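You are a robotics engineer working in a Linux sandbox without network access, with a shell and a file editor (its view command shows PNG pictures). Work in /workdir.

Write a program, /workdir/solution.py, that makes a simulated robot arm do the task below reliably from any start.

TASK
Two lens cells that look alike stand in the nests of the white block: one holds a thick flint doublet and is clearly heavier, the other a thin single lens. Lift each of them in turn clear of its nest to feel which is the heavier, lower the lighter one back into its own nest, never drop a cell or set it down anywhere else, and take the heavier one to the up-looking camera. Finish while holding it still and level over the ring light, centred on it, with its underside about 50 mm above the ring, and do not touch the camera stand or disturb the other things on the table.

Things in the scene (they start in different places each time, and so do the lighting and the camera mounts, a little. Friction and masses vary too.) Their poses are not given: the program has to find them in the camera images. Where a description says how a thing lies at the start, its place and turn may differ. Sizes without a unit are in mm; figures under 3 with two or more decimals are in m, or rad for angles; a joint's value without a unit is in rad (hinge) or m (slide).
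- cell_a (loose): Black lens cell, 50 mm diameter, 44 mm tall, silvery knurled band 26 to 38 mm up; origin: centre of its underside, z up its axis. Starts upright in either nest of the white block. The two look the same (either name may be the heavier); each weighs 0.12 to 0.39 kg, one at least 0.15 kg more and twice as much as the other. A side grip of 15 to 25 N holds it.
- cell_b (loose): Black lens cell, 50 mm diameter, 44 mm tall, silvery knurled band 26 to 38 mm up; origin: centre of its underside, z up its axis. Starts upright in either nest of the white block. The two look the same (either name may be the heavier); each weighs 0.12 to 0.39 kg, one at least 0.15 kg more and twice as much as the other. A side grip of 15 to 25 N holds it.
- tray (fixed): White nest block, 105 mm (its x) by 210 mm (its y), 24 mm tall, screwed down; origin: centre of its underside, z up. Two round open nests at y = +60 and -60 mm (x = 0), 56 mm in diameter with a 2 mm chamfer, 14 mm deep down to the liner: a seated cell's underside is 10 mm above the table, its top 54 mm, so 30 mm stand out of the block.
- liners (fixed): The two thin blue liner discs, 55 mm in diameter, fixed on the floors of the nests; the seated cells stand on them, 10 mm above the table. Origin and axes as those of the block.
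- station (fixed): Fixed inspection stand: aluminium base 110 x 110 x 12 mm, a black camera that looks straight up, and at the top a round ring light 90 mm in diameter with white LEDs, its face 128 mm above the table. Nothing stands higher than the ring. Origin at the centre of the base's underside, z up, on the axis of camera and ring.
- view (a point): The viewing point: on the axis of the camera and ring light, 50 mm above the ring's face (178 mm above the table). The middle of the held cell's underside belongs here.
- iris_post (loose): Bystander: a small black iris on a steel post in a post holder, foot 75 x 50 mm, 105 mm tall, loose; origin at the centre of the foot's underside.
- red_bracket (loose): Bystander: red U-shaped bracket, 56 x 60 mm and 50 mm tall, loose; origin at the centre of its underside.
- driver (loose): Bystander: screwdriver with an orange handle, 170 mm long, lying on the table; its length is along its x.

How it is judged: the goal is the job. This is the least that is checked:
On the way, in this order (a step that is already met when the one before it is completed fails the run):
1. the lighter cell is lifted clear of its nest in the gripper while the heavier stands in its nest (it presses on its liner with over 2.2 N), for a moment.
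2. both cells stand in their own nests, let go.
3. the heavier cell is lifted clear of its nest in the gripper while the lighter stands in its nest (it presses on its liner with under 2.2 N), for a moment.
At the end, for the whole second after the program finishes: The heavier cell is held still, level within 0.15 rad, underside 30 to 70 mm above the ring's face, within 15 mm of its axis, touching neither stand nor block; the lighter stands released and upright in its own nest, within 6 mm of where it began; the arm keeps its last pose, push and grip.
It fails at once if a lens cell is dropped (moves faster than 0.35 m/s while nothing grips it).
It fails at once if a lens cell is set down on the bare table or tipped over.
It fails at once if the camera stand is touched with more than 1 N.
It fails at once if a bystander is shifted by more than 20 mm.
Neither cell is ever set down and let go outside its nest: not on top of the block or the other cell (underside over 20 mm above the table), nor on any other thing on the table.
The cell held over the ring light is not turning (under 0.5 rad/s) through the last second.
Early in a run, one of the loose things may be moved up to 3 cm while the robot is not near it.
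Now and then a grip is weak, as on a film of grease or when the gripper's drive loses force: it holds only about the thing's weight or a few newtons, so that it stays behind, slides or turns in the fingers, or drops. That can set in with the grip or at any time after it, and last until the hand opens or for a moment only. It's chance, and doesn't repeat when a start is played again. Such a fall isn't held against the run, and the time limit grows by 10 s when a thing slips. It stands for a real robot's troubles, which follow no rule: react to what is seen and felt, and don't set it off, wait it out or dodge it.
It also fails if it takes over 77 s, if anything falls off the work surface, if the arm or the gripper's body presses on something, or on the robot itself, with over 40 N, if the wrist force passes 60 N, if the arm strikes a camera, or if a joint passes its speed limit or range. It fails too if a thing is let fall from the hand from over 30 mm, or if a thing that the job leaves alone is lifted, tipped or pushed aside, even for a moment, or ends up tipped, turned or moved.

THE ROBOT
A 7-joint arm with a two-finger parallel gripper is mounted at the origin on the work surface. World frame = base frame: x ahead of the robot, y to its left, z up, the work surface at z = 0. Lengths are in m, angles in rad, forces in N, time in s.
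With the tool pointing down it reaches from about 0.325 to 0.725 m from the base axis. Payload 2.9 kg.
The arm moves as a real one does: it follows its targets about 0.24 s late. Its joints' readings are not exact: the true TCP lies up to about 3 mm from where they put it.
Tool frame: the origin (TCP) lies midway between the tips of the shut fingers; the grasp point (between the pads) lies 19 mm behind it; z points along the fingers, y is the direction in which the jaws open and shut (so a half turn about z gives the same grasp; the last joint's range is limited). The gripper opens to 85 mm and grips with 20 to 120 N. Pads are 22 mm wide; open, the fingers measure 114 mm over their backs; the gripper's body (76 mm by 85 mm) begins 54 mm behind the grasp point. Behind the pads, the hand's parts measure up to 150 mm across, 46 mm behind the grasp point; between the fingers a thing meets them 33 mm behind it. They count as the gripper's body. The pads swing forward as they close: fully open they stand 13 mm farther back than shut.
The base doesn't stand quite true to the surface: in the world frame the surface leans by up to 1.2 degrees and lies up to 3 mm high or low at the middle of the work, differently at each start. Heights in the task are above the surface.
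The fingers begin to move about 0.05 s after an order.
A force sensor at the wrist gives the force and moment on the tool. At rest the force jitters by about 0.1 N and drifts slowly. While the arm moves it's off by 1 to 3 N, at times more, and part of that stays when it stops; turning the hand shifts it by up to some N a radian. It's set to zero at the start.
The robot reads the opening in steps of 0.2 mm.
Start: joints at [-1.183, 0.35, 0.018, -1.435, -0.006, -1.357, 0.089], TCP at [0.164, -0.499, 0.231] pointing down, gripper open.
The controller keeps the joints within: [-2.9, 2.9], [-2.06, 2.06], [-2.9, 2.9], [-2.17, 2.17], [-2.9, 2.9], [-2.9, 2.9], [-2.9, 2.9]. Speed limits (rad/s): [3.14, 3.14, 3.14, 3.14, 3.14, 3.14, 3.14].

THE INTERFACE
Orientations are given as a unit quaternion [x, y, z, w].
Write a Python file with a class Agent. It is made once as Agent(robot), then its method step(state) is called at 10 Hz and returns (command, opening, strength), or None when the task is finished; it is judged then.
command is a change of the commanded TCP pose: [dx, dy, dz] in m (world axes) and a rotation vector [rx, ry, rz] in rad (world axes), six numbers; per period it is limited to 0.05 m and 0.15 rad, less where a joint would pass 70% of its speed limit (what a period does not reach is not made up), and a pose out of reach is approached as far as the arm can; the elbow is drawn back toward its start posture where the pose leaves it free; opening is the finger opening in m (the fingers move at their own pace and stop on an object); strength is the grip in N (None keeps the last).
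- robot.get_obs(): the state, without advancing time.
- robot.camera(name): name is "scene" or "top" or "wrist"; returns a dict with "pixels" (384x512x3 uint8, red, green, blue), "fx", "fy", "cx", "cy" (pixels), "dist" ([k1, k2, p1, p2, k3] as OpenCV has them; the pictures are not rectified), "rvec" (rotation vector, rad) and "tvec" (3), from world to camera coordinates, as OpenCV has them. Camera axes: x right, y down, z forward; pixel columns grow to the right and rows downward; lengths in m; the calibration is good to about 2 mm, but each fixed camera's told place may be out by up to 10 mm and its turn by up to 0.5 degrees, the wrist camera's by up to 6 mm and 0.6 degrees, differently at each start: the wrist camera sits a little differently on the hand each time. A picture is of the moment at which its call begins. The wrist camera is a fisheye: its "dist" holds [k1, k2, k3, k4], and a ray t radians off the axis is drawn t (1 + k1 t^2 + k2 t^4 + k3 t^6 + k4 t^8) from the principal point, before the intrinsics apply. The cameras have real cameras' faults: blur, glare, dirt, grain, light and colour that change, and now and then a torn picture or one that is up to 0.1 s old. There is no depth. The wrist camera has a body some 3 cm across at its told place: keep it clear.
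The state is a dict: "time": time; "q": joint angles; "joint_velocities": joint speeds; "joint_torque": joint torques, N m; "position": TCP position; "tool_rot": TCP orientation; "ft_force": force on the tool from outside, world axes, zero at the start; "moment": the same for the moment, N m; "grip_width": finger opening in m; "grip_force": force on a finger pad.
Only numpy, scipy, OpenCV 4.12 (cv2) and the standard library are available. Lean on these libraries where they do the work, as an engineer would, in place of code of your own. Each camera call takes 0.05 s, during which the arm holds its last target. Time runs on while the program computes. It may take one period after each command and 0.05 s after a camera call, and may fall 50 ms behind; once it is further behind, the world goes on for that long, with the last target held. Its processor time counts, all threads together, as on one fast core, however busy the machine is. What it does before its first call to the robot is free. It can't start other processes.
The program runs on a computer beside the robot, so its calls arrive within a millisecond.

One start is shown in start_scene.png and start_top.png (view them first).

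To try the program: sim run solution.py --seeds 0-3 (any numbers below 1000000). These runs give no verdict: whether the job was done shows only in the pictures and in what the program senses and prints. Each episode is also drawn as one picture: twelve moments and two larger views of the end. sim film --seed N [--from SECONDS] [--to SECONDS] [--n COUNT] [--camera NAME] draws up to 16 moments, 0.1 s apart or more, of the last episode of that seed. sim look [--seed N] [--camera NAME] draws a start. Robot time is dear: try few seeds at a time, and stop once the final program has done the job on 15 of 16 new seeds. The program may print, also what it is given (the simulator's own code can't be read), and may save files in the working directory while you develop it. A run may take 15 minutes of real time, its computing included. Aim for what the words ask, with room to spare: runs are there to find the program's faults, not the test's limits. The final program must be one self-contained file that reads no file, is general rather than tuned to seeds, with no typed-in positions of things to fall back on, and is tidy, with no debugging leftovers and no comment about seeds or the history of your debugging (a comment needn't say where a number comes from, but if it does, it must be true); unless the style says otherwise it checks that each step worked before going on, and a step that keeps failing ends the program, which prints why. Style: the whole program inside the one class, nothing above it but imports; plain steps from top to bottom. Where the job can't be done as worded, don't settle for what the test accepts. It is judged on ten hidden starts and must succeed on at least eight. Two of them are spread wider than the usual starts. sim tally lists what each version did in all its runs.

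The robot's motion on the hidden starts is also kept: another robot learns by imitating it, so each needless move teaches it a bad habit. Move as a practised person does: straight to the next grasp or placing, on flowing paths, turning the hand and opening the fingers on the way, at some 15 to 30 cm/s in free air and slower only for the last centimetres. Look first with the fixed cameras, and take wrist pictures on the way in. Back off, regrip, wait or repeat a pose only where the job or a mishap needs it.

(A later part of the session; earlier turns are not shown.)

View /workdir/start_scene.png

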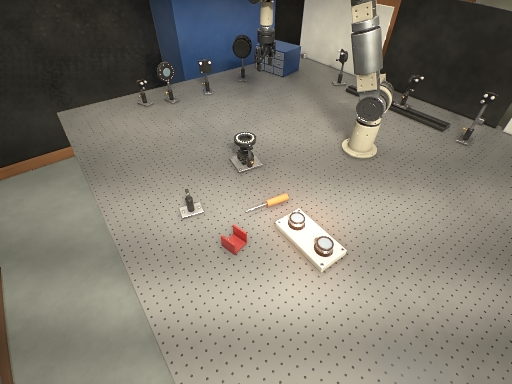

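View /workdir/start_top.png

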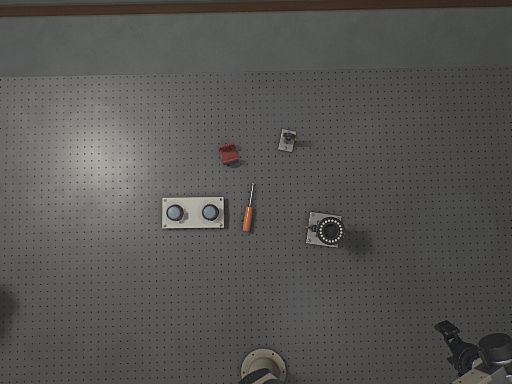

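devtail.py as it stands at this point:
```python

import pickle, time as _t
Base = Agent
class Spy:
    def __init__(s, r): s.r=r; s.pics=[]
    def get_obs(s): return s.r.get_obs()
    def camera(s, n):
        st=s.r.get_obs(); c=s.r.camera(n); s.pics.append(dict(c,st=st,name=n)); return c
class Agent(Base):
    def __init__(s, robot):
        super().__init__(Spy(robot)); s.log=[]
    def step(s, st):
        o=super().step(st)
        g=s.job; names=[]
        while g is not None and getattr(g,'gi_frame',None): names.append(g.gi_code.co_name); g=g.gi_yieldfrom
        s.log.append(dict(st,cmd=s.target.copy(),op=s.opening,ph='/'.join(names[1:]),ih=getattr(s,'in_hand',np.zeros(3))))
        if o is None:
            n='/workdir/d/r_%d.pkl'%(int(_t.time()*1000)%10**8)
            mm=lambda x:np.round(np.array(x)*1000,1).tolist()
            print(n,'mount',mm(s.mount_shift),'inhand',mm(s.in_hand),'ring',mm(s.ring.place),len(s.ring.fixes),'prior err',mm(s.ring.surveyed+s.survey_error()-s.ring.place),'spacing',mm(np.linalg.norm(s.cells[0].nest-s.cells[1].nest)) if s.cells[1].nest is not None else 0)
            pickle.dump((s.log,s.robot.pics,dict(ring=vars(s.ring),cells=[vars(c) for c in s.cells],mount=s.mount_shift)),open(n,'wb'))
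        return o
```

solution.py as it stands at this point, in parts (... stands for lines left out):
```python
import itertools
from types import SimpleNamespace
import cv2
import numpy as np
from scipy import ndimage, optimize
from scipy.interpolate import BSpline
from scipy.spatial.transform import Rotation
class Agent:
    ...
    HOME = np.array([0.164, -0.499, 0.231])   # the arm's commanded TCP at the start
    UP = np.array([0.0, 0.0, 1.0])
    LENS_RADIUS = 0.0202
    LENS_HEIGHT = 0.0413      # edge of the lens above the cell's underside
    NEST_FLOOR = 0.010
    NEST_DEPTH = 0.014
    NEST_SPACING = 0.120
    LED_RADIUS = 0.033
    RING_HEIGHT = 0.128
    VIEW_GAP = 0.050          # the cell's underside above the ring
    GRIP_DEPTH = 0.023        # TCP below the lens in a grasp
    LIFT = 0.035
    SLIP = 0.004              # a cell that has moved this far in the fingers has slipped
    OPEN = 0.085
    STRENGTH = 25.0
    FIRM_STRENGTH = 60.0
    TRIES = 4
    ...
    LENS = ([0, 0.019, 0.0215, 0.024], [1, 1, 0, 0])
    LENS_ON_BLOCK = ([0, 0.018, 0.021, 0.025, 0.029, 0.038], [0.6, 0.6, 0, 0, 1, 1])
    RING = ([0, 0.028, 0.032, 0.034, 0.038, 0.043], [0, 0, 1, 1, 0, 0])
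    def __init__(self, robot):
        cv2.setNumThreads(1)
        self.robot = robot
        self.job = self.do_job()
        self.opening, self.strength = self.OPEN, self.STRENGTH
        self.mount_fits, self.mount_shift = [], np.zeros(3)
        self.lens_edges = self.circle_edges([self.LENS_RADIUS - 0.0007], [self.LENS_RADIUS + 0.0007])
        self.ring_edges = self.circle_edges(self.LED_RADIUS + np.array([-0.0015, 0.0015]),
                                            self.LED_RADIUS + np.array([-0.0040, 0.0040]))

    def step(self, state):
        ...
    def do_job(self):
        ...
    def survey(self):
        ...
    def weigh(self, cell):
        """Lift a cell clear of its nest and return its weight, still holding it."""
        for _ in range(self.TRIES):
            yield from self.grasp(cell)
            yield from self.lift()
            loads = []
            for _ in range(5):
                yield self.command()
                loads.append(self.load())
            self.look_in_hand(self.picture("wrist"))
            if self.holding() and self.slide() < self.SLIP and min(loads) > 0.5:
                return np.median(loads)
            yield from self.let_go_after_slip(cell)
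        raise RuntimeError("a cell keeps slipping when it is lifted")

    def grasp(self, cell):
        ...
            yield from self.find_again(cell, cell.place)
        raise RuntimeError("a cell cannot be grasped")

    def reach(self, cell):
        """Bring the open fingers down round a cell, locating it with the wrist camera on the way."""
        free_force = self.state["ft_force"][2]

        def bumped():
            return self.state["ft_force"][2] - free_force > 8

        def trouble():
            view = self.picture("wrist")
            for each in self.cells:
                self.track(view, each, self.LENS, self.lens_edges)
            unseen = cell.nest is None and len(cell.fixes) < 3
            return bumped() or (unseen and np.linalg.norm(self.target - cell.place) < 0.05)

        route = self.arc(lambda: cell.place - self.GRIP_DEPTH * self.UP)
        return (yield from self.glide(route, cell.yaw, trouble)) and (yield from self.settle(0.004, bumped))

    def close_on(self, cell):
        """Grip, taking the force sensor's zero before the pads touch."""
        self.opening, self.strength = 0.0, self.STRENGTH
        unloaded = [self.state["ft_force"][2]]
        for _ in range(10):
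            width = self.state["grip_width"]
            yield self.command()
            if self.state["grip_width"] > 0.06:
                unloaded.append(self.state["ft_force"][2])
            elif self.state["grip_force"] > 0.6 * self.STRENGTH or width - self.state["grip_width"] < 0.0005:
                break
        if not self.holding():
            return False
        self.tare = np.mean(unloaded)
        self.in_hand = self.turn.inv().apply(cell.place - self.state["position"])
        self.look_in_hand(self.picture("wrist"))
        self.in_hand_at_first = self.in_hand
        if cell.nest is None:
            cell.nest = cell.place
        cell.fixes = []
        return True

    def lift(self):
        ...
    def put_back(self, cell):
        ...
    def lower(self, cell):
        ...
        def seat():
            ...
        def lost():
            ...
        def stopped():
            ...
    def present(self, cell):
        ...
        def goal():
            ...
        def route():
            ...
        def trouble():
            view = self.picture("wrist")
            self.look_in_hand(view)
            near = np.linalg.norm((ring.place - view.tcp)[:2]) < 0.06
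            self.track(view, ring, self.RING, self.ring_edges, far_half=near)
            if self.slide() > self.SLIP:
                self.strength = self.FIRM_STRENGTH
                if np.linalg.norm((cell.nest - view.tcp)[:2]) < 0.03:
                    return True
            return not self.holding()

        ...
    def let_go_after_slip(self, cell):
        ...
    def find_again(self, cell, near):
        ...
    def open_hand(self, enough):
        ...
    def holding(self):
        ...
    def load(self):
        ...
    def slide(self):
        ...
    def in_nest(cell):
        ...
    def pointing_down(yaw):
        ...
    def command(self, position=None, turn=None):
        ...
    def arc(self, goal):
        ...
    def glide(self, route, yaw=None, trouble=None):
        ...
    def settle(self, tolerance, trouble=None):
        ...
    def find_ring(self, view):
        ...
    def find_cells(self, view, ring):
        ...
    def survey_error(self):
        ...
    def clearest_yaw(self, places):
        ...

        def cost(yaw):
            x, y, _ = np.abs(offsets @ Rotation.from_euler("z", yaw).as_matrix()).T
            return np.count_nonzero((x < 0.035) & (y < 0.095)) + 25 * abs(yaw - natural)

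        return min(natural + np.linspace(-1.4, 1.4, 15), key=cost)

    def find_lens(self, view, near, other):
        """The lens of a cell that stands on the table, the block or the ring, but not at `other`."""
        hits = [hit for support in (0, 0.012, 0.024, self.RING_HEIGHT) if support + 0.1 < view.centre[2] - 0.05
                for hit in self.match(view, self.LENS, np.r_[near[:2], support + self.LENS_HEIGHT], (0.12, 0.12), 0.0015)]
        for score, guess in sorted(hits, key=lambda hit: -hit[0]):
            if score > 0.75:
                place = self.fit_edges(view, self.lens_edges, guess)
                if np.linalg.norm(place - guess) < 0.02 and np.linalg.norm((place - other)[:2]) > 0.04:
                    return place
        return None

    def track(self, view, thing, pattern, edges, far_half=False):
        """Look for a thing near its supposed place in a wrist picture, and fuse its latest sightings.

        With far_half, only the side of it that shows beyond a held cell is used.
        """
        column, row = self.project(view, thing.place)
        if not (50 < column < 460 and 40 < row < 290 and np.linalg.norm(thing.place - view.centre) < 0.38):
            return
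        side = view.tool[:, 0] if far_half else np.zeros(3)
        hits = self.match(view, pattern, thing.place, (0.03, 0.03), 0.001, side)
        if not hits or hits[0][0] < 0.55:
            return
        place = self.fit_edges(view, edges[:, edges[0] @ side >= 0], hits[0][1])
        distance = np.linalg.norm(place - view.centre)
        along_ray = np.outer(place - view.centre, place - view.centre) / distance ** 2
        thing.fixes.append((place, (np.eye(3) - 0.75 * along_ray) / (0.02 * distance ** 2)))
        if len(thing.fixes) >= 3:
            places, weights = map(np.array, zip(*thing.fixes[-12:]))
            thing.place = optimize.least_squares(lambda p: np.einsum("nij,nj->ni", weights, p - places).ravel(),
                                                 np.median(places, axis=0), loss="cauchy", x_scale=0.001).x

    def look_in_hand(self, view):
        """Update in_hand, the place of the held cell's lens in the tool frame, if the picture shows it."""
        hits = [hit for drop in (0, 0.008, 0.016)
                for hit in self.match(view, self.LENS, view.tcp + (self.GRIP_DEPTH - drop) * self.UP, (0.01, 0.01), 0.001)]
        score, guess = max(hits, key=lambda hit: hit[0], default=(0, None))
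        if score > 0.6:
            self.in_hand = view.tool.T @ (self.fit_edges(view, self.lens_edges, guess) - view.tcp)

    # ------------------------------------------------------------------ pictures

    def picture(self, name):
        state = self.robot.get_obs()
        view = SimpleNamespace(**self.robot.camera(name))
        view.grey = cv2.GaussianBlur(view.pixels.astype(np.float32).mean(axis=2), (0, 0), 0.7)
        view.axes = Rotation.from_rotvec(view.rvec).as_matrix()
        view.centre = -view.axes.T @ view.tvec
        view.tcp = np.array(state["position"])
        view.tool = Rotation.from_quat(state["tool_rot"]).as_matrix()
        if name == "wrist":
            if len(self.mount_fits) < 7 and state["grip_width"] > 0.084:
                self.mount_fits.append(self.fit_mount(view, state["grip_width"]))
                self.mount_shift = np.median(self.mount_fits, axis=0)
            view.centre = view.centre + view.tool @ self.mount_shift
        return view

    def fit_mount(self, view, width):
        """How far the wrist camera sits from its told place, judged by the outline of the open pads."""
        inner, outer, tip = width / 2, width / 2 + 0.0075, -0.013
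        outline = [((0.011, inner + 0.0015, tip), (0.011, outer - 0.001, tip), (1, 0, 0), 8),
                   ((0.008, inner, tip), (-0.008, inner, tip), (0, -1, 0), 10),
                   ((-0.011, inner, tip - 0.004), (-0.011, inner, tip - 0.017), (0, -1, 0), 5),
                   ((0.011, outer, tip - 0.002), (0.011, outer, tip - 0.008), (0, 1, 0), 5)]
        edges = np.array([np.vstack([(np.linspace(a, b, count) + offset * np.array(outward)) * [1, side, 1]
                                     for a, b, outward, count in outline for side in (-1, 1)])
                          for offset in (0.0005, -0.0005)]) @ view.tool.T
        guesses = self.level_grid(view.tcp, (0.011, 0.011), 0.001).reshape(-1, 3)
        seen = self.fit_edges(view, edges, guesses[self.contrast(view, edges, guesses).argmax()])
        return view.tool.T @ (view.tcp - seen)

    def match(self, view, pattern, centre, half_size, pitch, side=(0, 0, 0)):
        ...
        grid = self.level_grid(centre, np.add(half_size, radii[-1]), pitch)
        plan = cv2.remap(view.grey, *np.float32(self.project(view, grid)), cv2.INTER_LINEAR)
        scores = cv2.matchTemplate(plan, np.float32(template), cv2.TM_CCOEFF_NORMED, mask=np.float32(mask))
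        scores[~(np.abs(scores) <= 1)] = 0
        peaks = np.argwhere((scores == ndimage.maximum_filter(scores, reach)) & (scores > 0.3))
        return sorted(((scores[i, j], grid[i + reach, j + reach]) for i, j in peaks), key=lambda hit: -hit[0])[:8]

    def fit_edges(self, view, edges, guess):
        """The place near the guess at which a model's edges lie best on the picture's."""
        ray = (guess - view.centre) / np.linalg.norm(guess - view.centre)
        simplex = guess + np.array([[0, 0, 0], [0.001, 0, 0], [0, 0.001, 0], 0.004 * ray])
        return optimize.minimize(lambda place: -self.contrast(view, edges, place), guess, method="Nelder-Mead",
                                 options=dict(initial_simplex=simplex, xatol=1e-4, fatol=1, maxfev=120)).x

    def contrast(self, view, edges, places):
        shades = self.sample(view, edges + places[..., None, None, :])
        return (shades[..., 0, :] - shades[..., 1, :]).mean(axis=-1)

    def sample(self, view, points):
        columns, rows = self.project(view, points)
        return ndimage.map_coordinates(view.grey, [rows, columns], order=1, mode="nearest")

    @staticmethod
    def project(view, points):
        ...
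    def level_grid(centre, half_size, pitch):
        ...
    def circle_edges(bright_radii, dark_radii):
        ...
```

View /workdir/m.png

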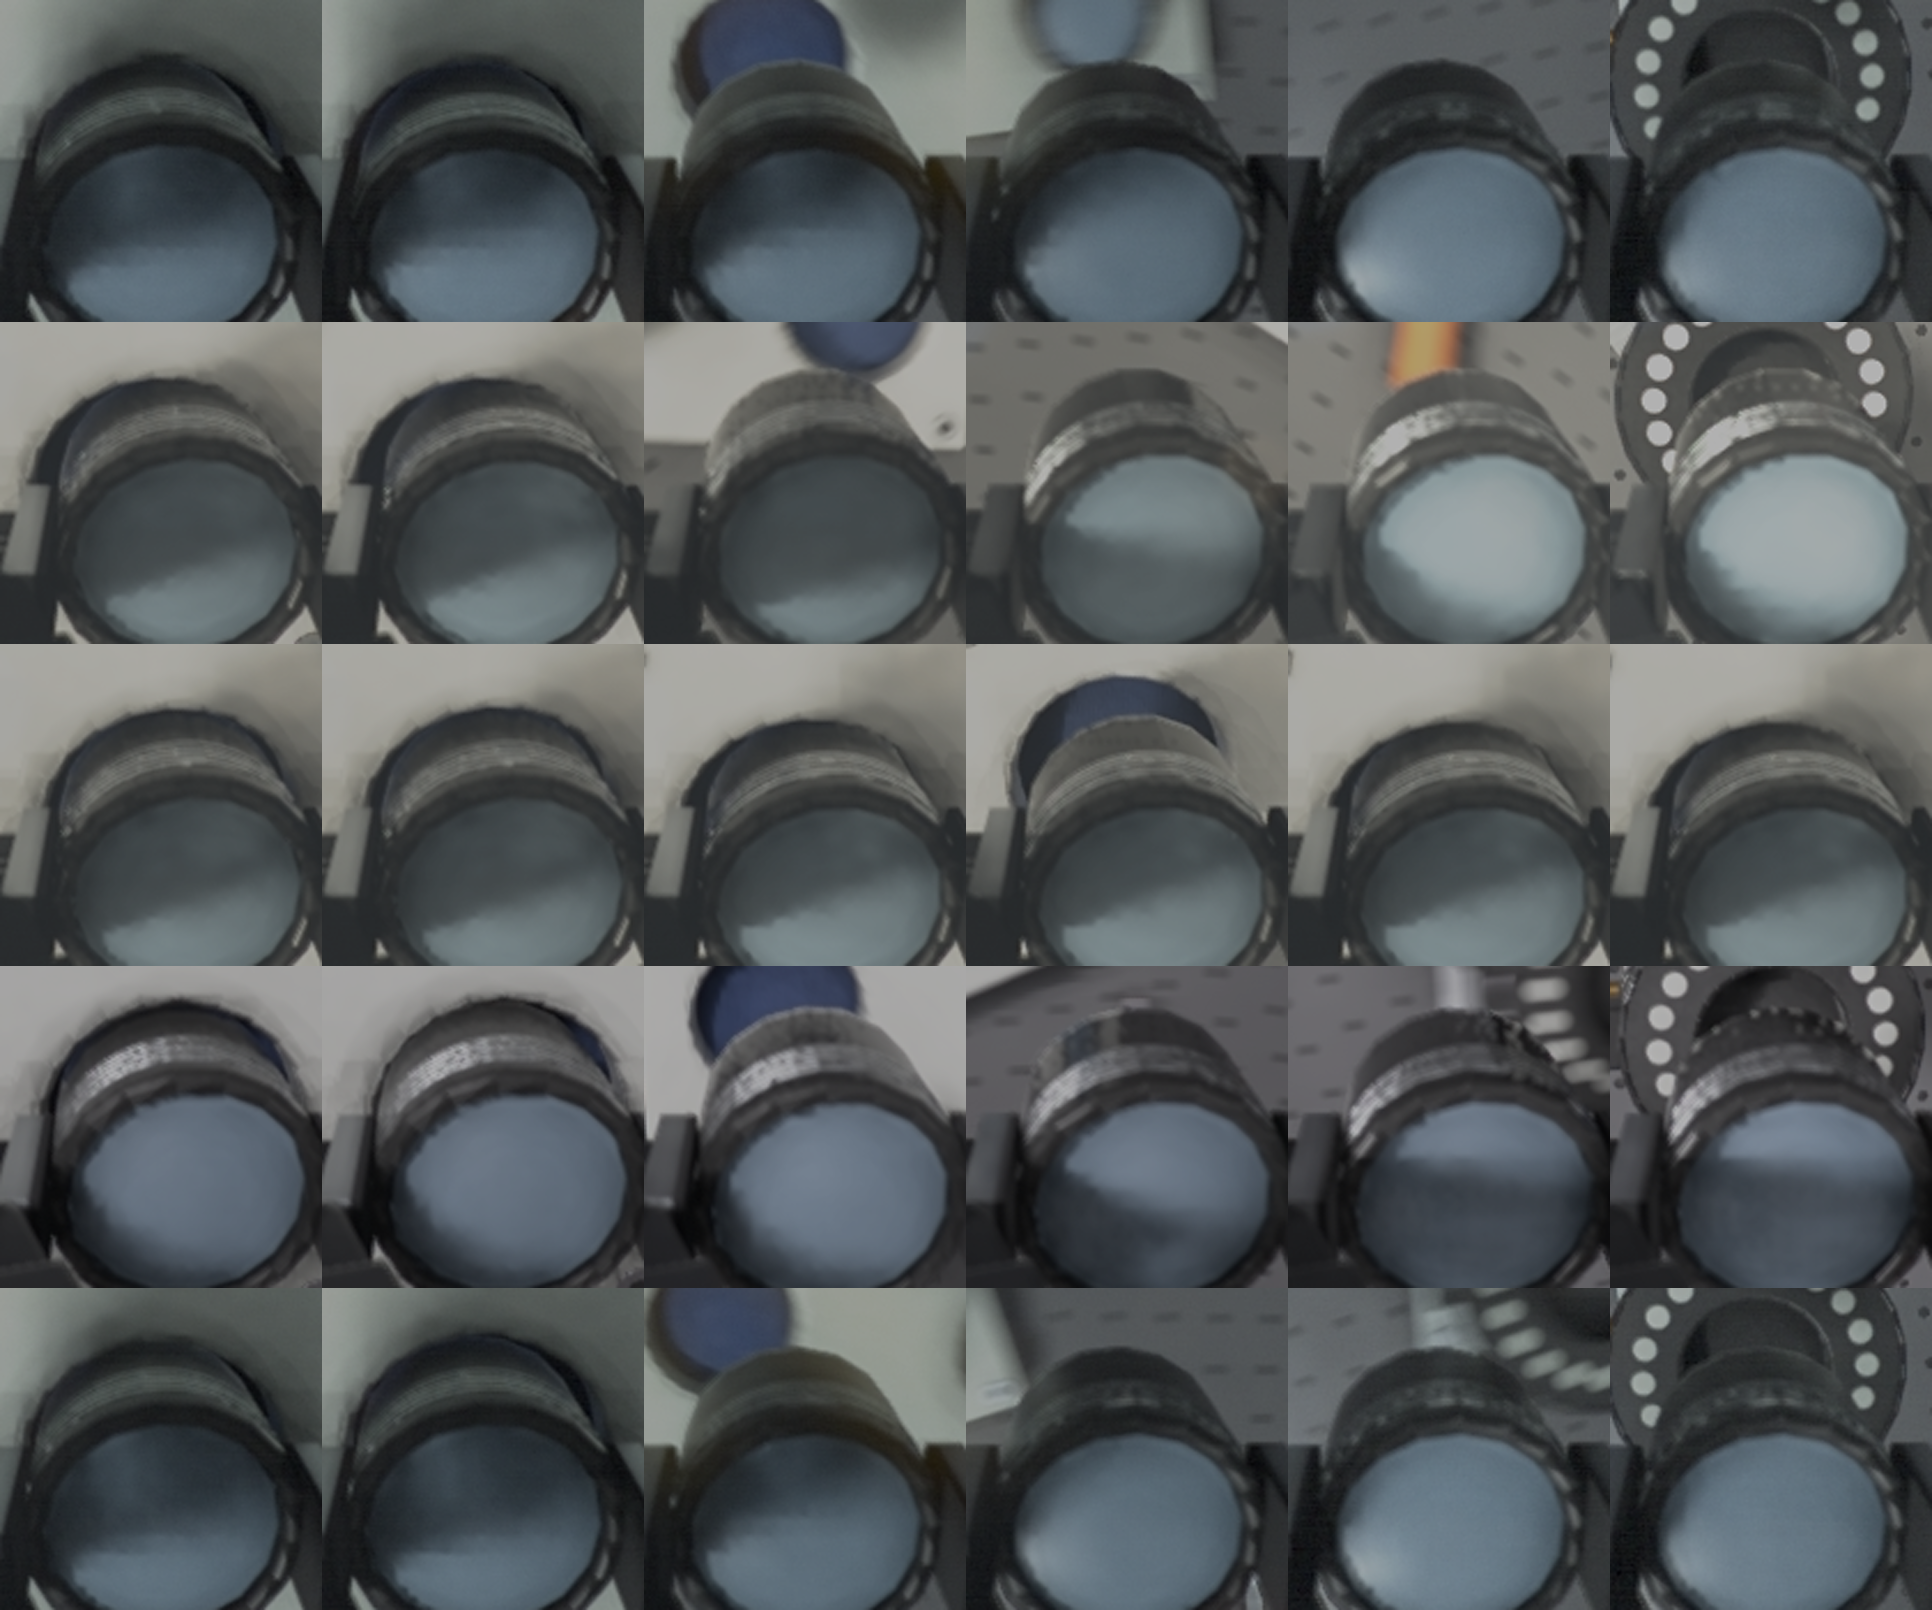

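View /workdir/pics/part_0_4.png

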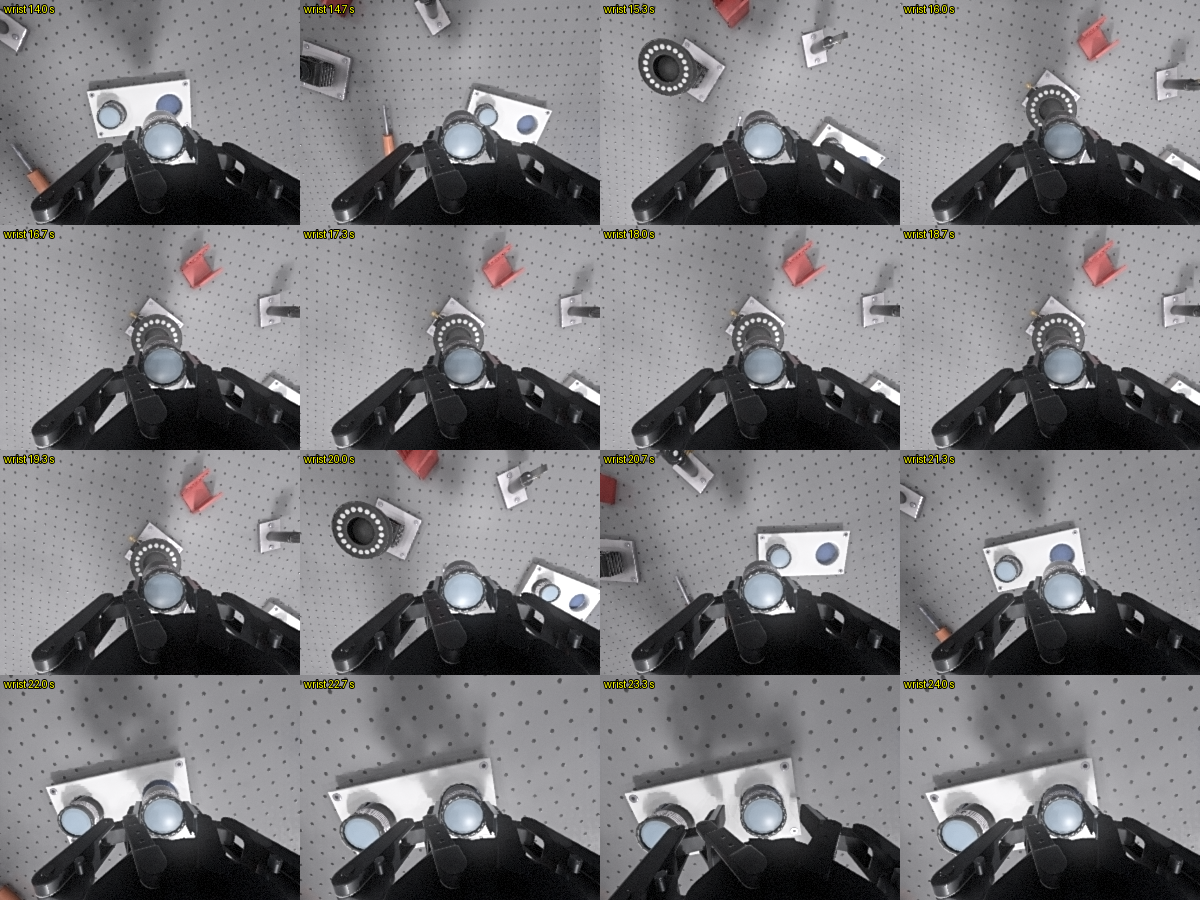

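```bash
cd /workdir; cat > t2.py <<'E'
import pickle,glob,cv2,numpy as np,time
from solution import Agent
np.set_printoptions(precision=1,suppress=True,linewidth=200)
class Rb:
    def get_obs(s): return s.c['st']
    def camera(s,n): return {k:v for k,v in s.c.items() if k not in('st','name')}
def mk(ch,c0):
    class A(Agent):
        def contrast(self,view,edges,places):
            sh=self.sample(view, edges + places[..., None, None, :])
            b,d=sh[...,0,:],sh[...,1,:]
            return np.tanh((b-d)/(b+d+10)/c0).mean(-1)
    return A
for f in sorted(glob.glob('d/r_*'))[2:]:
    log,pics,ex=pickle.load(open(f,'rb'))
    h=[p for p in pics if p['name']=='wrist' and .045<p['st']['grip_width']<.055]
    for ch in[(1/3,1/3,1/3),(0,0,1),(-1,1,1)]:
      for c0 in[.02,.05,.1]:
        r=Rb();a=mk(ch,c0)(r);a.mount_shift=ex['mount'];a.mount_fits=[0]*9;o=[]
        for p in h[-22:]:
            r.c=p;v=a.picture('wrist');v.grey=cv2.GaussianBlur(p['pixels'].astype(np.float32)@np.float32(ch),(0,0),.7)
            G=np.mgrid[-8:9,0:1,-28:-2].reshape(3,-1).T*.001@v.tool.T+v.tcp
            g=G[a.contrast(v,a.lens_edges,G).argmax()];q=a.fit_edges(v,a.lens_edges,g)
            o.append(np.r_[v.tool.T@(q-v.tcp)*1000,10*a.contrast(v,a.lens_edges,q)])
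        o=np.array(o);print(f,np.round(ch,1),c0,np.median(o,0),np.ptp(o,axis=0),o[:,3].min().round(1))
E
python3 t2.py
```

```text
d/r_18965507.pkl [0.3 0.3 0.3] 0.02 [ -0.6  -0.5 -23.2  10. ] [3.4 0.2 2.6 0. ] 10.0
d/r_18965507.pkl [0.3 0.3 0.3] 0.05 [ -0.8  -0.4 -22.8   9.8] [3.1 0.1 2.2 0.2] 9.7
d/r_18965507.pkl [0.3 0.3 0.3] 0.1 [ -1.   -0.3 -22.3   8.8] [3.  0.1 1.9 0.4] 8.4
d/r_18965507.pkl [0 0 1] 0.02 [ -0.5  -0.5 -23.4  10. ] [3.5 0.3 2.7 0. ] 10.0
d/r_18965507.pkl [0 0 1] 0.05 [ -0.7  -0.4 -23.    9.9] [3.1 0.1 2.2 0.1] 9.7
d/r_18965507.pkl [0 0 1] 0.1 [ -0.9  -0.3 -22.5   8.9] [2.9 0.1 1.8 0.4] 8.6
d/r_18965507.pkl [-1  1  1] 0.02 [ -0.4  -0.5 -23.7  10. ] [3.7 0.2 3.2 0. ] 10.0
d/r_18965507.pkl [-1  1  1] 0.05 [ -0.6  -0.4 -23.1   9.9] [3.1 0.1 2.1 0.1] 9.8
d/r_18965507.pkl [-1  1  1] 0.1 [ -0.8  -0.4 -22.7   9.1] [2.9 0.1 1.8 0.3] 8.8
d/r_18970314.pkl [0.3 0.3 0.3] 0.02 [ -0.1  -0.  -21.1  10. ] [ 8.9  3.  16.6  7. ] 3.0
d/r_18970314.pkl [0.3 0.3 0.3] 0.05 [  0.   -0.2 -21.2   9.9] [ 7.5  1.3 18.2  8.1] 1.8
d/r_18970314.pkl [0.3 0.3 0.3] 0.1 [  0.4  -0.2 -21.4   9.5] [ 7.9  2.2 17.4  8.4] 1.2
d/r_18970314.pkl [0 0 1] 0.02 [  0.2  -0.3 -21.5  10. ] [ 8.3  3.  17.2  7. ] 3.0
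d/r_18970314.pkl [0 0 1] 0.05 [  0.2  -0.3 -21.6   9.9] [ 7.4  1.3 18.4  8.1] 1.9
d/r_18970314.pkl [0 0 1] 0.1 [  0.5  -0.2 -21.8   9.6] [ 6.7  1.1 18.8  8.6] 1.1
d/r_18970314.pkl [-1  1  1] 0.02 [  0.4  -0.4 -22.   10. ] [ 8.   3.1 19.8  6.8] 3.2
d/r_18970314.pkl [-1  1  1] 0.05 [  0.6  -0.4 -22.3  10. ] [ 7.5  1.5 18.7  8. ] 2.0
d/r_18970314.pkl [-1  1  1] 0.1 [  0.7  -0.4 -22.5   9.8] [ 5.7  1.3 21.5  8.6] 1.2
d/r_18972081.pkl [0.3 0.3 0.3] 0.02 [  0.   -0.1 -22.   10. ] [1.4 0.5 3.1 0. ] 10.0
d/r_18972081.pkl [0.3 0.3 0.3] 0.05 [  0.6  -0.3 -22.3  10. ] [0.5 0.5 1.1 0.1] 9.9
d/r_18972081.pkl [0.3 0.3 0.3] 0.1 [  0.5  -0.3 -22.1   9.8] [0.4 0.4 0.9 0.5] 9.4
d/r_18972081.pkl [0 0 1] 0.02 [  0.   -0.1 -22.   10. ] [1.1 0.6 2.6 0. ] 10.0
d/r_18972081.pkl [0 0 1] 0.05 [  0.7  -0.3 -22.3  10. ] [0.6 0.5 1.5 0.1] 9.9
d/r_18972081.pkl [0 0 1] 0.1 [  0.6  -0.3 -22.3   9.8] [0.4 0.3 0.9 0.3] 9.6
d/r_18972081.pkl [-1  1  1] 0.02 [ -0.  -0. -22.  10.] [2.  0.5 4.3 0. ] 10.0
d/r_18972081.pkl [-1  1  1] 0.05 [  0.8  -0.3 -22.4  10. ] [0.4 0.5 1.4 0. ] 10.0
d/r_18972081.pkl [-1  1  1] 0.1 [  0.7  -0.3 -22.4   9.9] [0.3 0.3 0.8 0.3] 9.7
```

```bash
cd /workdir; python3 - <<'E'
s=open('solution.py').read()
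def rep(a,b):
    global s
    assert s.count(a)==1,a
    s=s.replace(a,b)
rep('''        self.lens_edges = self.circle_edges([self.LENS_RADIUS - 0.0007], [self.LENS_RADIUS + 0.0007])
        self.ring_edges = self.circle_edges(self.LED_RADIUS + np.array([-0.0015, 0.0015]),
                                            self.LED_RADIUS + np.array([-0.0040, 0.0040]))
''','''        self.lens_edges = self.circle_edges([self.LENS_RADIUS - 0.0007], [self.LENS_RADIUS + 0.0007])
        self.ring_edges = self.circle_edges(self.LED_RADIUS + np.array([-0.0015, 0.0015]),
                                            self.LED_RADIUS + np.array([-0.0040, 0.0040]))
''')
rep('''                self.track(view, each, self.LENS, self.lens_edges)''','''                self.track_cell(view, each)''')
rep('''            near = np.linalg.norm((ring.place - view.tcp)[:2]) < 0.06
            self.track(view, ring, self.RING, self.ring_edges, far_half=near)
''','''            self.track_ring(view)
''')
a=s.index('    def find_lens(');b=s.index('    # ------------------------------------------------------------------ pictures')
s=s[:a]+'''    def find_lens(self, view, near, other):
        """The lens of a cell that stands on the table, the block or the ring, but not at `other`."""
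        heights = self.LENS_HEIGHT + np.array([0, self.NEST_FLOOR, self.NEST_FLOOR + self.NEST_DEPTH, self.RING_HEIGHT])
        hits = [hit for height in heights if height < view.tcp[2]
                for hit in self.match(view, self.LENS, np.r_[near[:2], height], (0.12, 0.12), 0.0015)]
        for _, guess in sorted(hits, key=lambda hit: -hit[0])[:8]:
            place = self.fit_lens(view, [guess])
            if place is not None and np.linalg.norm((place - other)[:2]) > 0.04:
                return place
        return None

    def fit_lens(self, view, guesses):
        """The lens near the best of some guesses, or None unless most of its edge shows."""
        place, support = self.fit_edges(view, self.lens_edges, guesses, knee=0.15)
        return place if support > 0.65 else None

    def look_in_hand(self, view):
        """Update in_hand, the place of the held cell's lens in the tool frame, if the picture shows it."""
        guesses = 0.001 * np.mgrid[-8:9, 0:1, -29:-2].reshape(3, -1).T
        place = self.fit_lens(view, view.tcp + guesses @ view.tool.T)
        if place is not None:
            self.in_hand = view.tool.T @ (place - view.tcp)

    def track_cell(self, view, cell):
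        if self.in_view(view, cell.place):
            hits = self.match(view, self.LENS, cell.place, (0.03, 0.03), 0.001)
            self.add_fix(view, cell, self.fit_lens(view, [cell.place] + [place for _, place in hits]))

    def track_ring(self, view):
        """Close to the ring, the held cell hides its near half."""
        if self.in_view(view, self.ring.place):
            side = view.tool[:, 0] * (np.linalg.norm((self.ring.place - view.tcp)[:2]) < 0.06)
            hits = self.match(view, self.RING, self.ring.place, (0.03, 0.03), 0.001, side)
            if hits and hits[0][0] > 0.55:
                edges = self.ring_edges[:, self.ring_edges[0] @ side >= 0]
                self.add_fix(view, self.ring, self.fit_edges(view, edges, [hits[0][1]])[0])

    def in_view(self, view, place):
        column, row = self.project(view, place)
        return 50 < column < 460 and 40 < row < 290 and np.linalg.norm(place - view.centre) < 0.38

    @staticmethod
    def add_fix(view, thing, place):
        """Fuse a thing's latest sightings: near ones count most, bearing more than range, strays little."""
        if place is None:
            return
        distance = np.linalg.norm(place - view.centre)
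        along_ray = np.outer(place - view.centre, place - view.centre) / distance ** 2
        thing.fixes.append((place, (np.eye(3) - 0.75 * along_ray) / (0.02 * distance ** 2)))
        if len(thing.fixes) >= 3:
            places, weights = map(np.array, zip(*thing.fixes[-12:]))
            thing.place = optimize.least_squares(lambda p: np.einsum("nij,nj->ni", weights, p - places).ravel(),
                                                 np.median(places, axis=0), loss="cauchy", x_scale=0.001).x

'''+s[b:]
rep('''        guesses = self.level_grid(view.tcp, (0.011, 0.011), 0.001).reshape(-1, 3)
        seen = self.fit_edges(view, edges, guesses[self.contrast(view, edges, guesses).argmax()])
''','''        seen, _ = self.fit_edges(view, edges, self.level_grid(view.tcp, (0.011, 0.011), 0.001).reshape(-1, 3))
''')
a=s.index('    def fit_edges(');b=s.index('    def sample(')
s=s[:a]+'''    def fit_edges(self, view, edges, guesses, knee=2.0):
        """Where a model's edges lie best on the picture's, starting from the best guess, and how well (0 to 1).

        Contrast above the knee, a share of the brightness, adds little: a low knee prefers
        a faint but whole outline to a piece of a strong one, such as a shadow's.
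        """
        def support(places):
            shades = self.sample(view, edges + places[..., None, None, :])
            scale = knee * (shades.mean(axis=(-2, -1))[..., None] + 5)
            return np.tanh((shades[..., 0, :] - shades[..., 1, :]) / scale).mean(axis=-1)

        guess = guesses[support(np.array(guesses)).argmax()]
        ray = (guess - view.centre) / np.linalg.norm(guess - view.centre)
        simplex = guess + np.array([[0, 0, 0], [0.001, 0, 0], [0, 0.001, 0], 0.004 * ray])
        fit = optimize.minimize(lambda place: -support(place), guess, method="Nelder-Mead",
                                options=dict(initial_simplex=simplex, xatol=1e-4, fatol=1, maxfev=120))
        return fit.x, -fit.fun

'''+s[b:]
open('solution.py','w').write(s)
E
cat > t2.py <<'E'
import pickle,glob,cv2,numpy as np,time,sys
from solution import Agent,SimpleNamespace as NS
np.set_printoptions(precision=1,suppress=True,linewidth=200,floatmode='fixed')
class Rb:
    def get_obs(s): return s.c['st']
    def camera(s,n):
        c={k:v for k,v in s.c.items() if k not in('st','name')}
        if c['pixels'].ndim<3: c['pixels']=cv2.imdecode(c['pixels'],1)
        return c
class A(Agent):
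    def fit_edges(s,*a,**k):
        r=super().fit_edges(*a,**k);s.last=r;return r
if __name__=='__main__':
  for f in sys.argv[1:]:
    log,pics,ex=pickle.load(open(f,'rb'));print(f)
    r=Rb();a=A(r);a.cells=[NS(place=c['surveyed'],fixes=[]) for c in ex['cells']];a.in_hand=np.zeros(3)
    a.ring=NS(place=ex['ring']['place'],fixes=[])
    for p in pics:
        if p['name']!='wrist':continue
        r.c=p;t=time.process_time();v=a.picture('wrist');o=[]
        if p['st']['grip_width']>.056:
            for c in a.cells:
                a.last=None;a.track_cell(v,c)
                if a.last: o+=[a.last[0]*1000,'%.2f'%a.last[1],c.place*1000,'|']
        else:
            a.look_in_hand(v);o+=['H',v.tool.T@(a.last[0]-v.tcp)*1000,'%.2f'%a.last[1]];a.last=None;a.track_ring(v)
            if a.last: o+=['R',a.last[0]*1000,a.ring.place*1000]
        if o: print('%.2f'%p['st']['time'],'%3.0fms'%((time.process_time()-t)*1000),*o)
    print(a.mount_shift*1000)
E
python3 t2.py d/r_18965507.pkl d/r_18970314.pkl d/r_18972081.pkl
```

```text
d/r_18965507.pkl
0.93  58ms [ 380.6 -396.3   42.2] 0.32 [ 392.0 -383.0   51.3] |
1.07  57ms [ 379.1 -398.4   48.3] 0.35 [ 392.0 -383.0   51.3] |
1.23  57ms [ 378.8 -399.1   51.4] 0.54 [ 392.0 -383.0   51.3] |
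1.38  69ms [ 381.5 -395.2   41.5] 0.52 [ 392.0 -383.0   51.3] | [ 448.1 -297.9   47.2] 0.49 [ 457.0 -288.0   51.3] |
1.52  64ms [ 382.8 -395.9   48.8] 0.74 [ 392.0 -383.0   51.3] | [ 447.9 -299.8   52.2] 0.80 [ 457.0 -288.0   51.3] |
1.68  61ms [ 382.9 -395.2   47.5] 0.76 [ 392.0 -383.0   51.3] | [ 449.2 -296.2   47.7] 0.80 [ 457.0 -288.0   51.3] |
1.82  73ms [ 382.8 -394.1   45.4] 0.84 [ 382.8 -394.7   46.4] | [ 449.1 -298.5   50.2] 0.83 [ 448.9 -298.0   49.7] |
1.98  67ms [ 382.7 -393.9   45.7] 0.89 [ 382.8 -394.3   46.0] | [ 449.2 -297.7   48.7] 0.77 [ 449.1 -297.9   49.1] |
2.12  70ms [ 382.7 -393.7   46.0] 0.88 [ 382.8 -394.0   46.1] | [ 449.2 -297.2   47.9] 0.76 [ 449.2 -297.6   48.5] |
2.98  32ms H [  1.6  -0.3 -23.9] 0.90
4.33  30ms H [  1.5  -0.3 -23.7] 0.90
5.58  31ms H [  1.6  -0.3 -23.8] 0.89
5.83  38ms [ 382.1 -394.2   45.2] 0.92 [ 382.5 -394.2   45.7] |
5.97  40ms [ 382.1 -394.3   45.2] 0.92 [ 382.4 -394.3   45.6] |
6.12  37ms [ 382.0 -394.3   44.7] 0.89 [ 382.3 -394.3   45.4] |
6.28  69ms [ 381.7 -394.2   44.1] 0.90 [ 382.3 -394.3   45.3] | [ 448.6 -297.2   46.1] 0.72 [ 449.0 -297.5   48.0] |
6.42  69ms [ 381.2 -395.1   44.4] 0.79 [ 382.2 -394.3   45.3] | [ 448.4 -296.8   45.6] 0.58 [ 449.0 -297.5   48.0] |
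6.58  79ms [ 374.1 -396.3   28.8] 0.42 [ 382.2 -394.3   45.3] | [ 411.5 -304.4   30.7] 0.26 [ 449.0 -297.5   48.0] |
6.72  71ms [ 379.8 -394.9   43.1] 0.61 [ 382.2 -394.3   45.3] | [ 448.4 -295.1   45.7] 0.71 [ 449.0 -296.9   47.3] |
6.88  42ms [ 448.9 -295.5   48.9] 0.88 [ 448.8 -296.4   47.2] |
7.72  27ms H [ -0.9  -0.3 -22.4] 0.93
9.07  28ms H [ -0.9  -0.3 -22.4] 0.93
10.43  30ms H [ -1.4  -0.2 -21.9] 0.92
12.57  30ms H [ -0.9  -0.3 -22.4] 0.93
14.82  21ms H [ -1.3  -0.2 -22.0] 0.93
17.07  18ms H [ -0.9  -0.4 -22.5] 0.93
[ 6.0 -1.5 -0.0]
d/r_18970314.pkl
2.48  24ms [590.7  54.5  51.9] 0.57 [589.5  47.0  51.3] |
2.62  25ms [590.4  53.4  55.9] 0.64 [589.5  47.0  51.3] |
2.77  24ms [589.7  51.7  60.3] 0.68 [589.5  47.0  51.3] |
2.92  24ms [590.7  53.6  58.5] 0.73 [589.5  47.0  51.3] |
3.08  44ms [591.4  56.1  53.0] 0.66 [590.9  54.8  55.2] | [571.1 175.3  49.8] 0.70 [569.5 164.5  51.3] |
3.23  43ms [590.9  57.4  49.5] 0.64 [590.9  54.8  55.2] | [571.4 175.0  50.1] 0.74 [569.5 164.5  51.3] |
3.38  47ms [592.4  57.7  55.4] 0.88 [591.3  56.0  53.4] | [572.4 172.5  55.4] 0.92 [571.7 173.8  52.5] |
3.52  47ms [590.8  57.3  48.9] 0.94 [591.0  57.0  49.9] | [571.2 174.2  49.5] 0.89 [571.4 174.1  50.7] |
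3.67  46ms [590.5  56.8  47.6] 0.96 [590.8  57.0  48.7] | [572.4 173.4  51.8] 0.94 [571.6 174.0  51.0] |
4.53  20ms H [  1.6   0.7 -19.9] 0.95
5.88  18ms H [  1.5   0.5 -19.7] 0.95
7.22  17ms H [  1.7   0.0 -20.4] 0.96
7.47  26ms [591.6  58.7  46.3] 1.00 [590.8  57.0  47.7] |
7.62  26ms [591.7  58.7  46.3] 1.00 [590.9  57.0  45.4] |
7.78  26ms [591.5  58.6  45.7] 0.99 [591.0  57.1  45.3] |
7.92  50ms [591.8  59.0  45.7] 0.98 [591.3  58.5  45.7] | [571.6 173.5  49.4] 0.95 [571.5 174.0  50.1] |
8.07  48ms [590.5  57.2  42.0] 0.72 [591.3  58.4  45.6] | [572.3 171.7  50.3] 0.69 [571.6 174.0  49.8] |
8.22  43ms [590.8  56.8  40.6] 0.53 [591.3  58.4  45.6] | [571.4 173.3  48.3] 0.60 [571.6 174.0  49.8] |
8.38  47ms [592.5  57.9  45.7] 0.79 [591.4  58.4  45.8] | [571.8 174.5  51.8] 0.89 [571.4 174.3  49.6] |
8.53  25ms [571.8 174.6  51.6] 0.96 [571.3 174.3  49.8] |
9.38  20ms H [  0.0   0.7 -20.4] 0.96
10.72  18ms H [ -0.1   0.7 -20.2] 0.96
10.78  19ms H [ -0.1   0.7 -20.2] 0.96
10.93  19ms H [ -0.1   0.7 -20.2] 0.96
11.07  19ms H [ -0.1   0.7 -20.2] 0.96
11.22  19ms H [ -0.0   0.7 -20.2] 0.95
11.38  18ms H [ -0.2   0.7 -20.0] 0.94
11.53  18ms H [ -0.2   0.7 -20.0] 0.94
11.68  17ms H [ -0.4   0.1 -20.0] 0.94
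11.82  17ms H [ -0.4  -0.2 -20.1] 0.94
11.97  16ms H [ -0.1  -0.3 -20.7] 0.95
12.12  20ms H [  0.3  -0.4 -21.4] 0.96
12.28  17ms H [  0.6  -0.3 -21.6] 0.97
12.43  19ms H [  0.6  -0.4 -21.7] 0.96
12.57  21ms H [ -6.8  -1.7 -32.6] 0.24
12.72  44ms H [  0.5  -0.4 -21.5] 0.97 R [ 463.2 -241.9  119.0] [ 463.9 -241.7  121.8]
12.88  45ms H [  0.4  -0.4 -21.4] 0.97 R [ 463.9 -241.1  119.7] [ 463.9 -241.7  121.8]
13.03  52ms H [  0.3  -0.4 -21.2] 0.97 R [ 465.8 -240.5  132.7] [ 463.3 -241.3  119.8]
13.18  49ms H [  0.2  -0.4 -21.1] 0.97 R [ 464.5 -241.7  125.7] [ 463.4 -241.3  120.4]
13.32  47ms H [  0.3  -0.4 -21.3] 0.97 R [ 464.0 -242.0  121.5] [ 463.5 -241.5  120.5]
13.47  50ms H [  0.3  -0.4 -21.2] 0.97 R [ 464.1 -241.8  122.4] [ 463.6 -241.5  120.8]
13.62  47ms H [  0.2  -0.5 -21.1] 0.97 R [ 464.0 -241.9  121.4] [ 463.6 -241.6  120.8]
[ 1.0 -0.9  3.7]
d/r_18972081.pkl
3.21  25ms [538.3 215.3  51.9] 0.58 [532.0 222.0  51.3] |
3.36  44ms [538.1 215.4  53.4] 0.65 [532.0 222.0  51.3] | [496.9 329.1  52.2] 0.63 [489.5 334.5  51.3] |
3.51  44ms [538.4 217.3  46.3] 0.59 [532.0 222.0  51.3] | [496.8 327.1  54.1] 0.60 [489.5 334.5  51.3] |
3.66  43ms [539.9 218.4  55.4] 0.77 [532.0 222.0  51.3] | [497.5 327.6  55.1] 0.72 [489.5 334.5  51.3] |
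3.81  44ms [539.6 217.2  55.8] 0.94 [532.0 222.0  51.3] | [499.0 327.0  55.5] 0.77 [489.5 334.5  51.3] |
3.96  46ms [539.5 216.8  55.1] 0.97 [539.7 217.2  55.6] | [498.8 327.0  55.1] 0.79 [498.6 327.2  55.0] |
4.11  44ms [539.3 216.4  54.2] 0.99 [539.5 216.9  55.0] | [497.8 327.6  54.0] 0.82 [498.3 327.3  54.6] |
4.86  18ms H [  4.1  -0.4 -25.8] 0.97
6.21  16ms H [  4.0  -0.5 -25.6] 0.97
7.56  17ms H [  4.1  -0.5 -25.7] 0.98
7.81  26ms [538.6 216.7  53.6] 0.99 [539.2 216.9  54.5] |
7.96  27ms [538.6 216.6  53.4] 0.99 [539.0 216.8  54.1] |
8.11  26ms [538.5 216.6  53.0] 0.99 [538.9 216.8  53.8] |
8.26  24ms [538.4 216.5  52.3] 0.99 [538.8 216.7  53.7] |
8.41  45ms [539.0 216.3  53.7] 0.80 [538.8 216.7  53.7] | [497.2 327.4  50.8] 0.56 [498.3 327.3  54.6] |
8.56  48ms [537.6 216.2  49.2] 0.46 [538.8 216.7  53.7] | [495.3 327.7  44.6] 0.51 [498.3 327.3  54.6] |
8.71  49ms [538.4 202.5  33.0] 0.68 [538.9 216.7  53.8] | [498.5 328.3  56.3] 0.80 [497.9 327.7  54.2] |
8.86  50ms [538.3 208.9  40.5] 0.78 [538.9 216.7  53.8] | [499.3 328.6  58.6] 0.86 [498.0 327.8  54.3] |
9.71  19ms H [  0.9  -0.2 -22.9] 0.99
11.06  18ms H [  0.9  -0.2 -22.7] 0.99
11.11  17ms H [  0.9  -0.3 -22.8] 0.99
11.26  17ms H [  0.9  -0.3 -22.8] 0.99
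11.41  16ms H [  0.9  -0.3 -22.9] 0.98
11.56  16ms H [  0.9  -0.3 -22.9] 0.98
11.71  16ms H [  0.8  -0.2 -22.7] 0.97
11.86  15ms H [  0.8  -0.2 -22.6] 0.97
12.01  16ms H [  0.8  -0.2 -22.6] 0.97
12.16  17ms H [  0.7  -0.1 -22.4] 0.96
12.31  16ms H [  0.5  -0.1 -22.1] 0.96
12.46  16ms H [  0.5  -0.2 -21.9] 0.99
12.61  15ms H [  0.4  -0.2 -21.2] 1.00
12.76  16ms H [  0.4  -0.2 -21.0] 1.00
12.91  14ms H [  0.4  -0.3 -21.0] 1.00
13.06  40ms H [  0.5  -0.3 -21.2] 1.00 R [ 616.8 -127.9  127.3] [ 616.9 -127.5  127.7]
13.21  46ms H [  0.4  -0.3 -21.0] 1.00 R [ 616.9 -127.3  127.6] [ 616.9 -127.5  127.7]
13.36  44ms H [  0.5  -0.4 -21.5] 1.00 R [ 617.1 -127.3  127.8] [ 617.0 -127.4  127.7]
13.51  46ms H [  0.4  -0.4 -21.4] 1.00 R [ 617.3 -127.0  131.2] [ 616.9 -127.2  128.3]
13.66  48ms H [  0.5  -0.4 -21.5] 0.99 R [ 617.3 -127.3  130.2] [ 617.0 -127.2  128.6]
13.81  45ms H [  0.5  -0.4 -21.6] 0.99 R [ 617.0 -127.4  127.5] [ 617.0 -127.3  128.3]
13.96  44ms H [  0.5  -0.4 -21.7] 0.99 R [ 617.1 -127.4  127.5] [ 617.0 -127.3  128.1]
14.11  51ms H [  0.5  -0.4 -21.6] 0.99 R [ 616.9 -127.4  126.5] [ 617.0 -127.4  127.9]
[3.8 3.3 1.6]
```

```bash
cd /workdir; python3 - <<'E'
s=open('solution.py').read()
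def rep(a,b):
    global s
    assert s.count(a)==1,a
    s=s.replace(a,b)
rep('''        def bumped():
            return self.state["ft_force"][2] - free_force > 8

''','')
rep('''            for each in self.cells:
                self.track_cell(view, each)
''','''            for each in self.cells:
                if each is cell or each.nest is None:
                    self.track_cell(view, each)
            bumped = self.state["ft_force"][2] - free_force > 8
''')
rep("return bumped() or (unseen","return bumped or (unseen")
rep("self.settle(0.004, bumped)","self.settle(0.005, trouble)")
rep('''        self.look_in_hand(self.picture("wrist"))
        self.in_hand_at_first''','''        self.look_in_hand(self.picture("wrist"), known_axis=2)
        self.in_hand_at_first''')
rep('''    def look_in_hand(self, view):
        """Update in_hand, the place of the held cell's lens in the tool frame, if the picture shows it."""
''','''    def look_in_hand(self, view, known_axis=0):
        """Update in_hand, the place of the held cell's lens in the tool frame, if the picture shows it.

        Shadows upset the lens's range but hardly its bearing, so one coordinate is taken as known.
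        """
''')
rep('''            self.in_hand = view.tool.T @ (place - view.tcp)
''','''            seen, ray = (place - view.tcp) @ view.tool, (place - view.centre) @ view.tool
            self.in_hand = seen + ray * (self.in_hand - seen)[known_axis] / ray[known_axis]
''')
rep('''    def fit_lens(self, view, guesses):''','''    def fit_lens(self, view, guesses, least_support=0.65):''')
rep("support > 0.65","support > least_support")
rep("[place for _, place in hits]))","[place for _, place in hits], 0.5))")
open('solution.py','w').write(s)
s=open('devtail.py').read()
s=s.replace("pickle.dump((","[p.update(pixels=cv2.imencode('.jpg',p['pixels'],[cv2.IMWRITE_JPEG_QUALITY,97])[1].ravel()) for p in s.robot.pics]\n            pickle.dump((")
open('devtail.py','w').write(s)
E
cat solution.py devtail.py > dev.py; sim run dev.py --seeds 2,4,5,9,11,15 | grep -v drawn
```

```text
seed 2: ran (21.23 s, 0.28 s of it while the program computed)
  peaks (forces smoothed over 0.04 s; joint_speed as a share of its limit): {'wrist_N': 7.51, 'joint_speed': 0.17}
  printed:
    The grasp failed; looking again.
    The cells weigh 3.53 N and 1.48 N.
    The cell slipped in the fingers; putting it down for a new grip.
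    The cell fell out of the fingers.
    The heavier cell is over the ring light.
    /workdir/d/r_19216438.pkl mount [6.1, -1.4, -0.0] inhand [0.3, -0.2, -20.9] ring [508.1, 242.8, 133.3] 9 prior err [0.1, -9.6, -10.7] spacing 118.8
seed 4: ran (21.52 s, 0.27 s of it while the program computed)
  peaks (forces smoothed over 0.04 s; joint_speed as a share of its limit): {'wrist_N': 6.95, 'joint_speed': 0.17}
  printed:
    The cells weigh 3.83 N and 1.14 N.
    The cell slipped in the fingers; putting it down for a new grip.
    The heavier cell is over the ring light.
    /workdir/d/r_19208562.pkl mount [0.3, -0.9, -3.4] inhand [1.3, -0.6, -22.6] ring [640.7, 179.9, 130.4] 9 prior err [5.2, -9.1, 3.4] spacing 119.8
seed 5: ran (19.14 s, 0.34 s of it while the program computed)
  peaks (forces smoothed over 0.04 s; joint_speed as a share of its limit): {'wrist_N': 6.31, 'joint_speed': 0.28}
  printed:
    The grasp failed; looking again.
    The cells weigh 1.29 N and 3.32 N.
    The cell slipped in the fingers; putting it down for a new grip.
    The heavier cell is over the ring light.
    /workdir/d/r_19199983.pkl mount [-2.8, -2.1, -1.5] inhand [-0.1, -0.4, -20.5] ring [572.0, -185.9, 123.7] 8 prior err [-7.3, 4.1, 10.9] spacing 120.3
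seed 9: ran (19.54 s, 0.34 s of it while the program computed)
  peaks (forces smoothed over 0.04 s; joint_speed as a share of its limit): {'wrist_N': 6.75, 'joint_speed': 0.2}
  printed:
    The cells weigh 3.60 N and 1.34 N.
    The heavier cell is over the ring light.
    /workdir/d/r_19200919.pkl mount [1.5, -3.0, 2.2] inhand [-0.0, -0.4, -21.0] ring [603.2, -208.3, 129.3] 8 prior err [-2.1, 5.1, -2.7] spacing 119.3
seed 11: ran (18.08 s, 0.23 s of it while the program computed)
  peaks (forces smoothed over 0.04 s; joint_speed as a share of its limit): {'wrist_N': 4.73, 'joint_speed': 0.17}
  printed:
    The cell fell out of the fingers.
    The cells weigh 1.35 N and 2.83 N.
    The heavier cell is over the ring light.
    /workdir/d/r_19267971.pkl mount [6.2, -2.4, -0.3] inhand [0.3, -0.3, -18.9] ring [413.1, 375.8, 121.7] 8 prior err [1.8, -8.9, 4.3] spacing 119.1
seed 15: ran (18.3 s, 0.2 s of it while the program computed)
  peaks (forces smoothed over 0.04 s; joint_speed as a share of its limit): {'wrist_N': 8.39, 'joint_speed': 0.26}
  printed:
    The cells weigh 1.37 N and 3.56 N.
    The cell slipped in the fingers; putting it down for a new grip.
    The heavier cell is over the ring light.
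    /workdir/d/r_19261116.pkl mount [0.7, 4.9, 3.8] inhand [0.6, -0.3, -21.7] ring [507.0, 70.1, 128.9] 7 prior err [5.8, -6.0, -3.1] spacing 119.4
6 run
```

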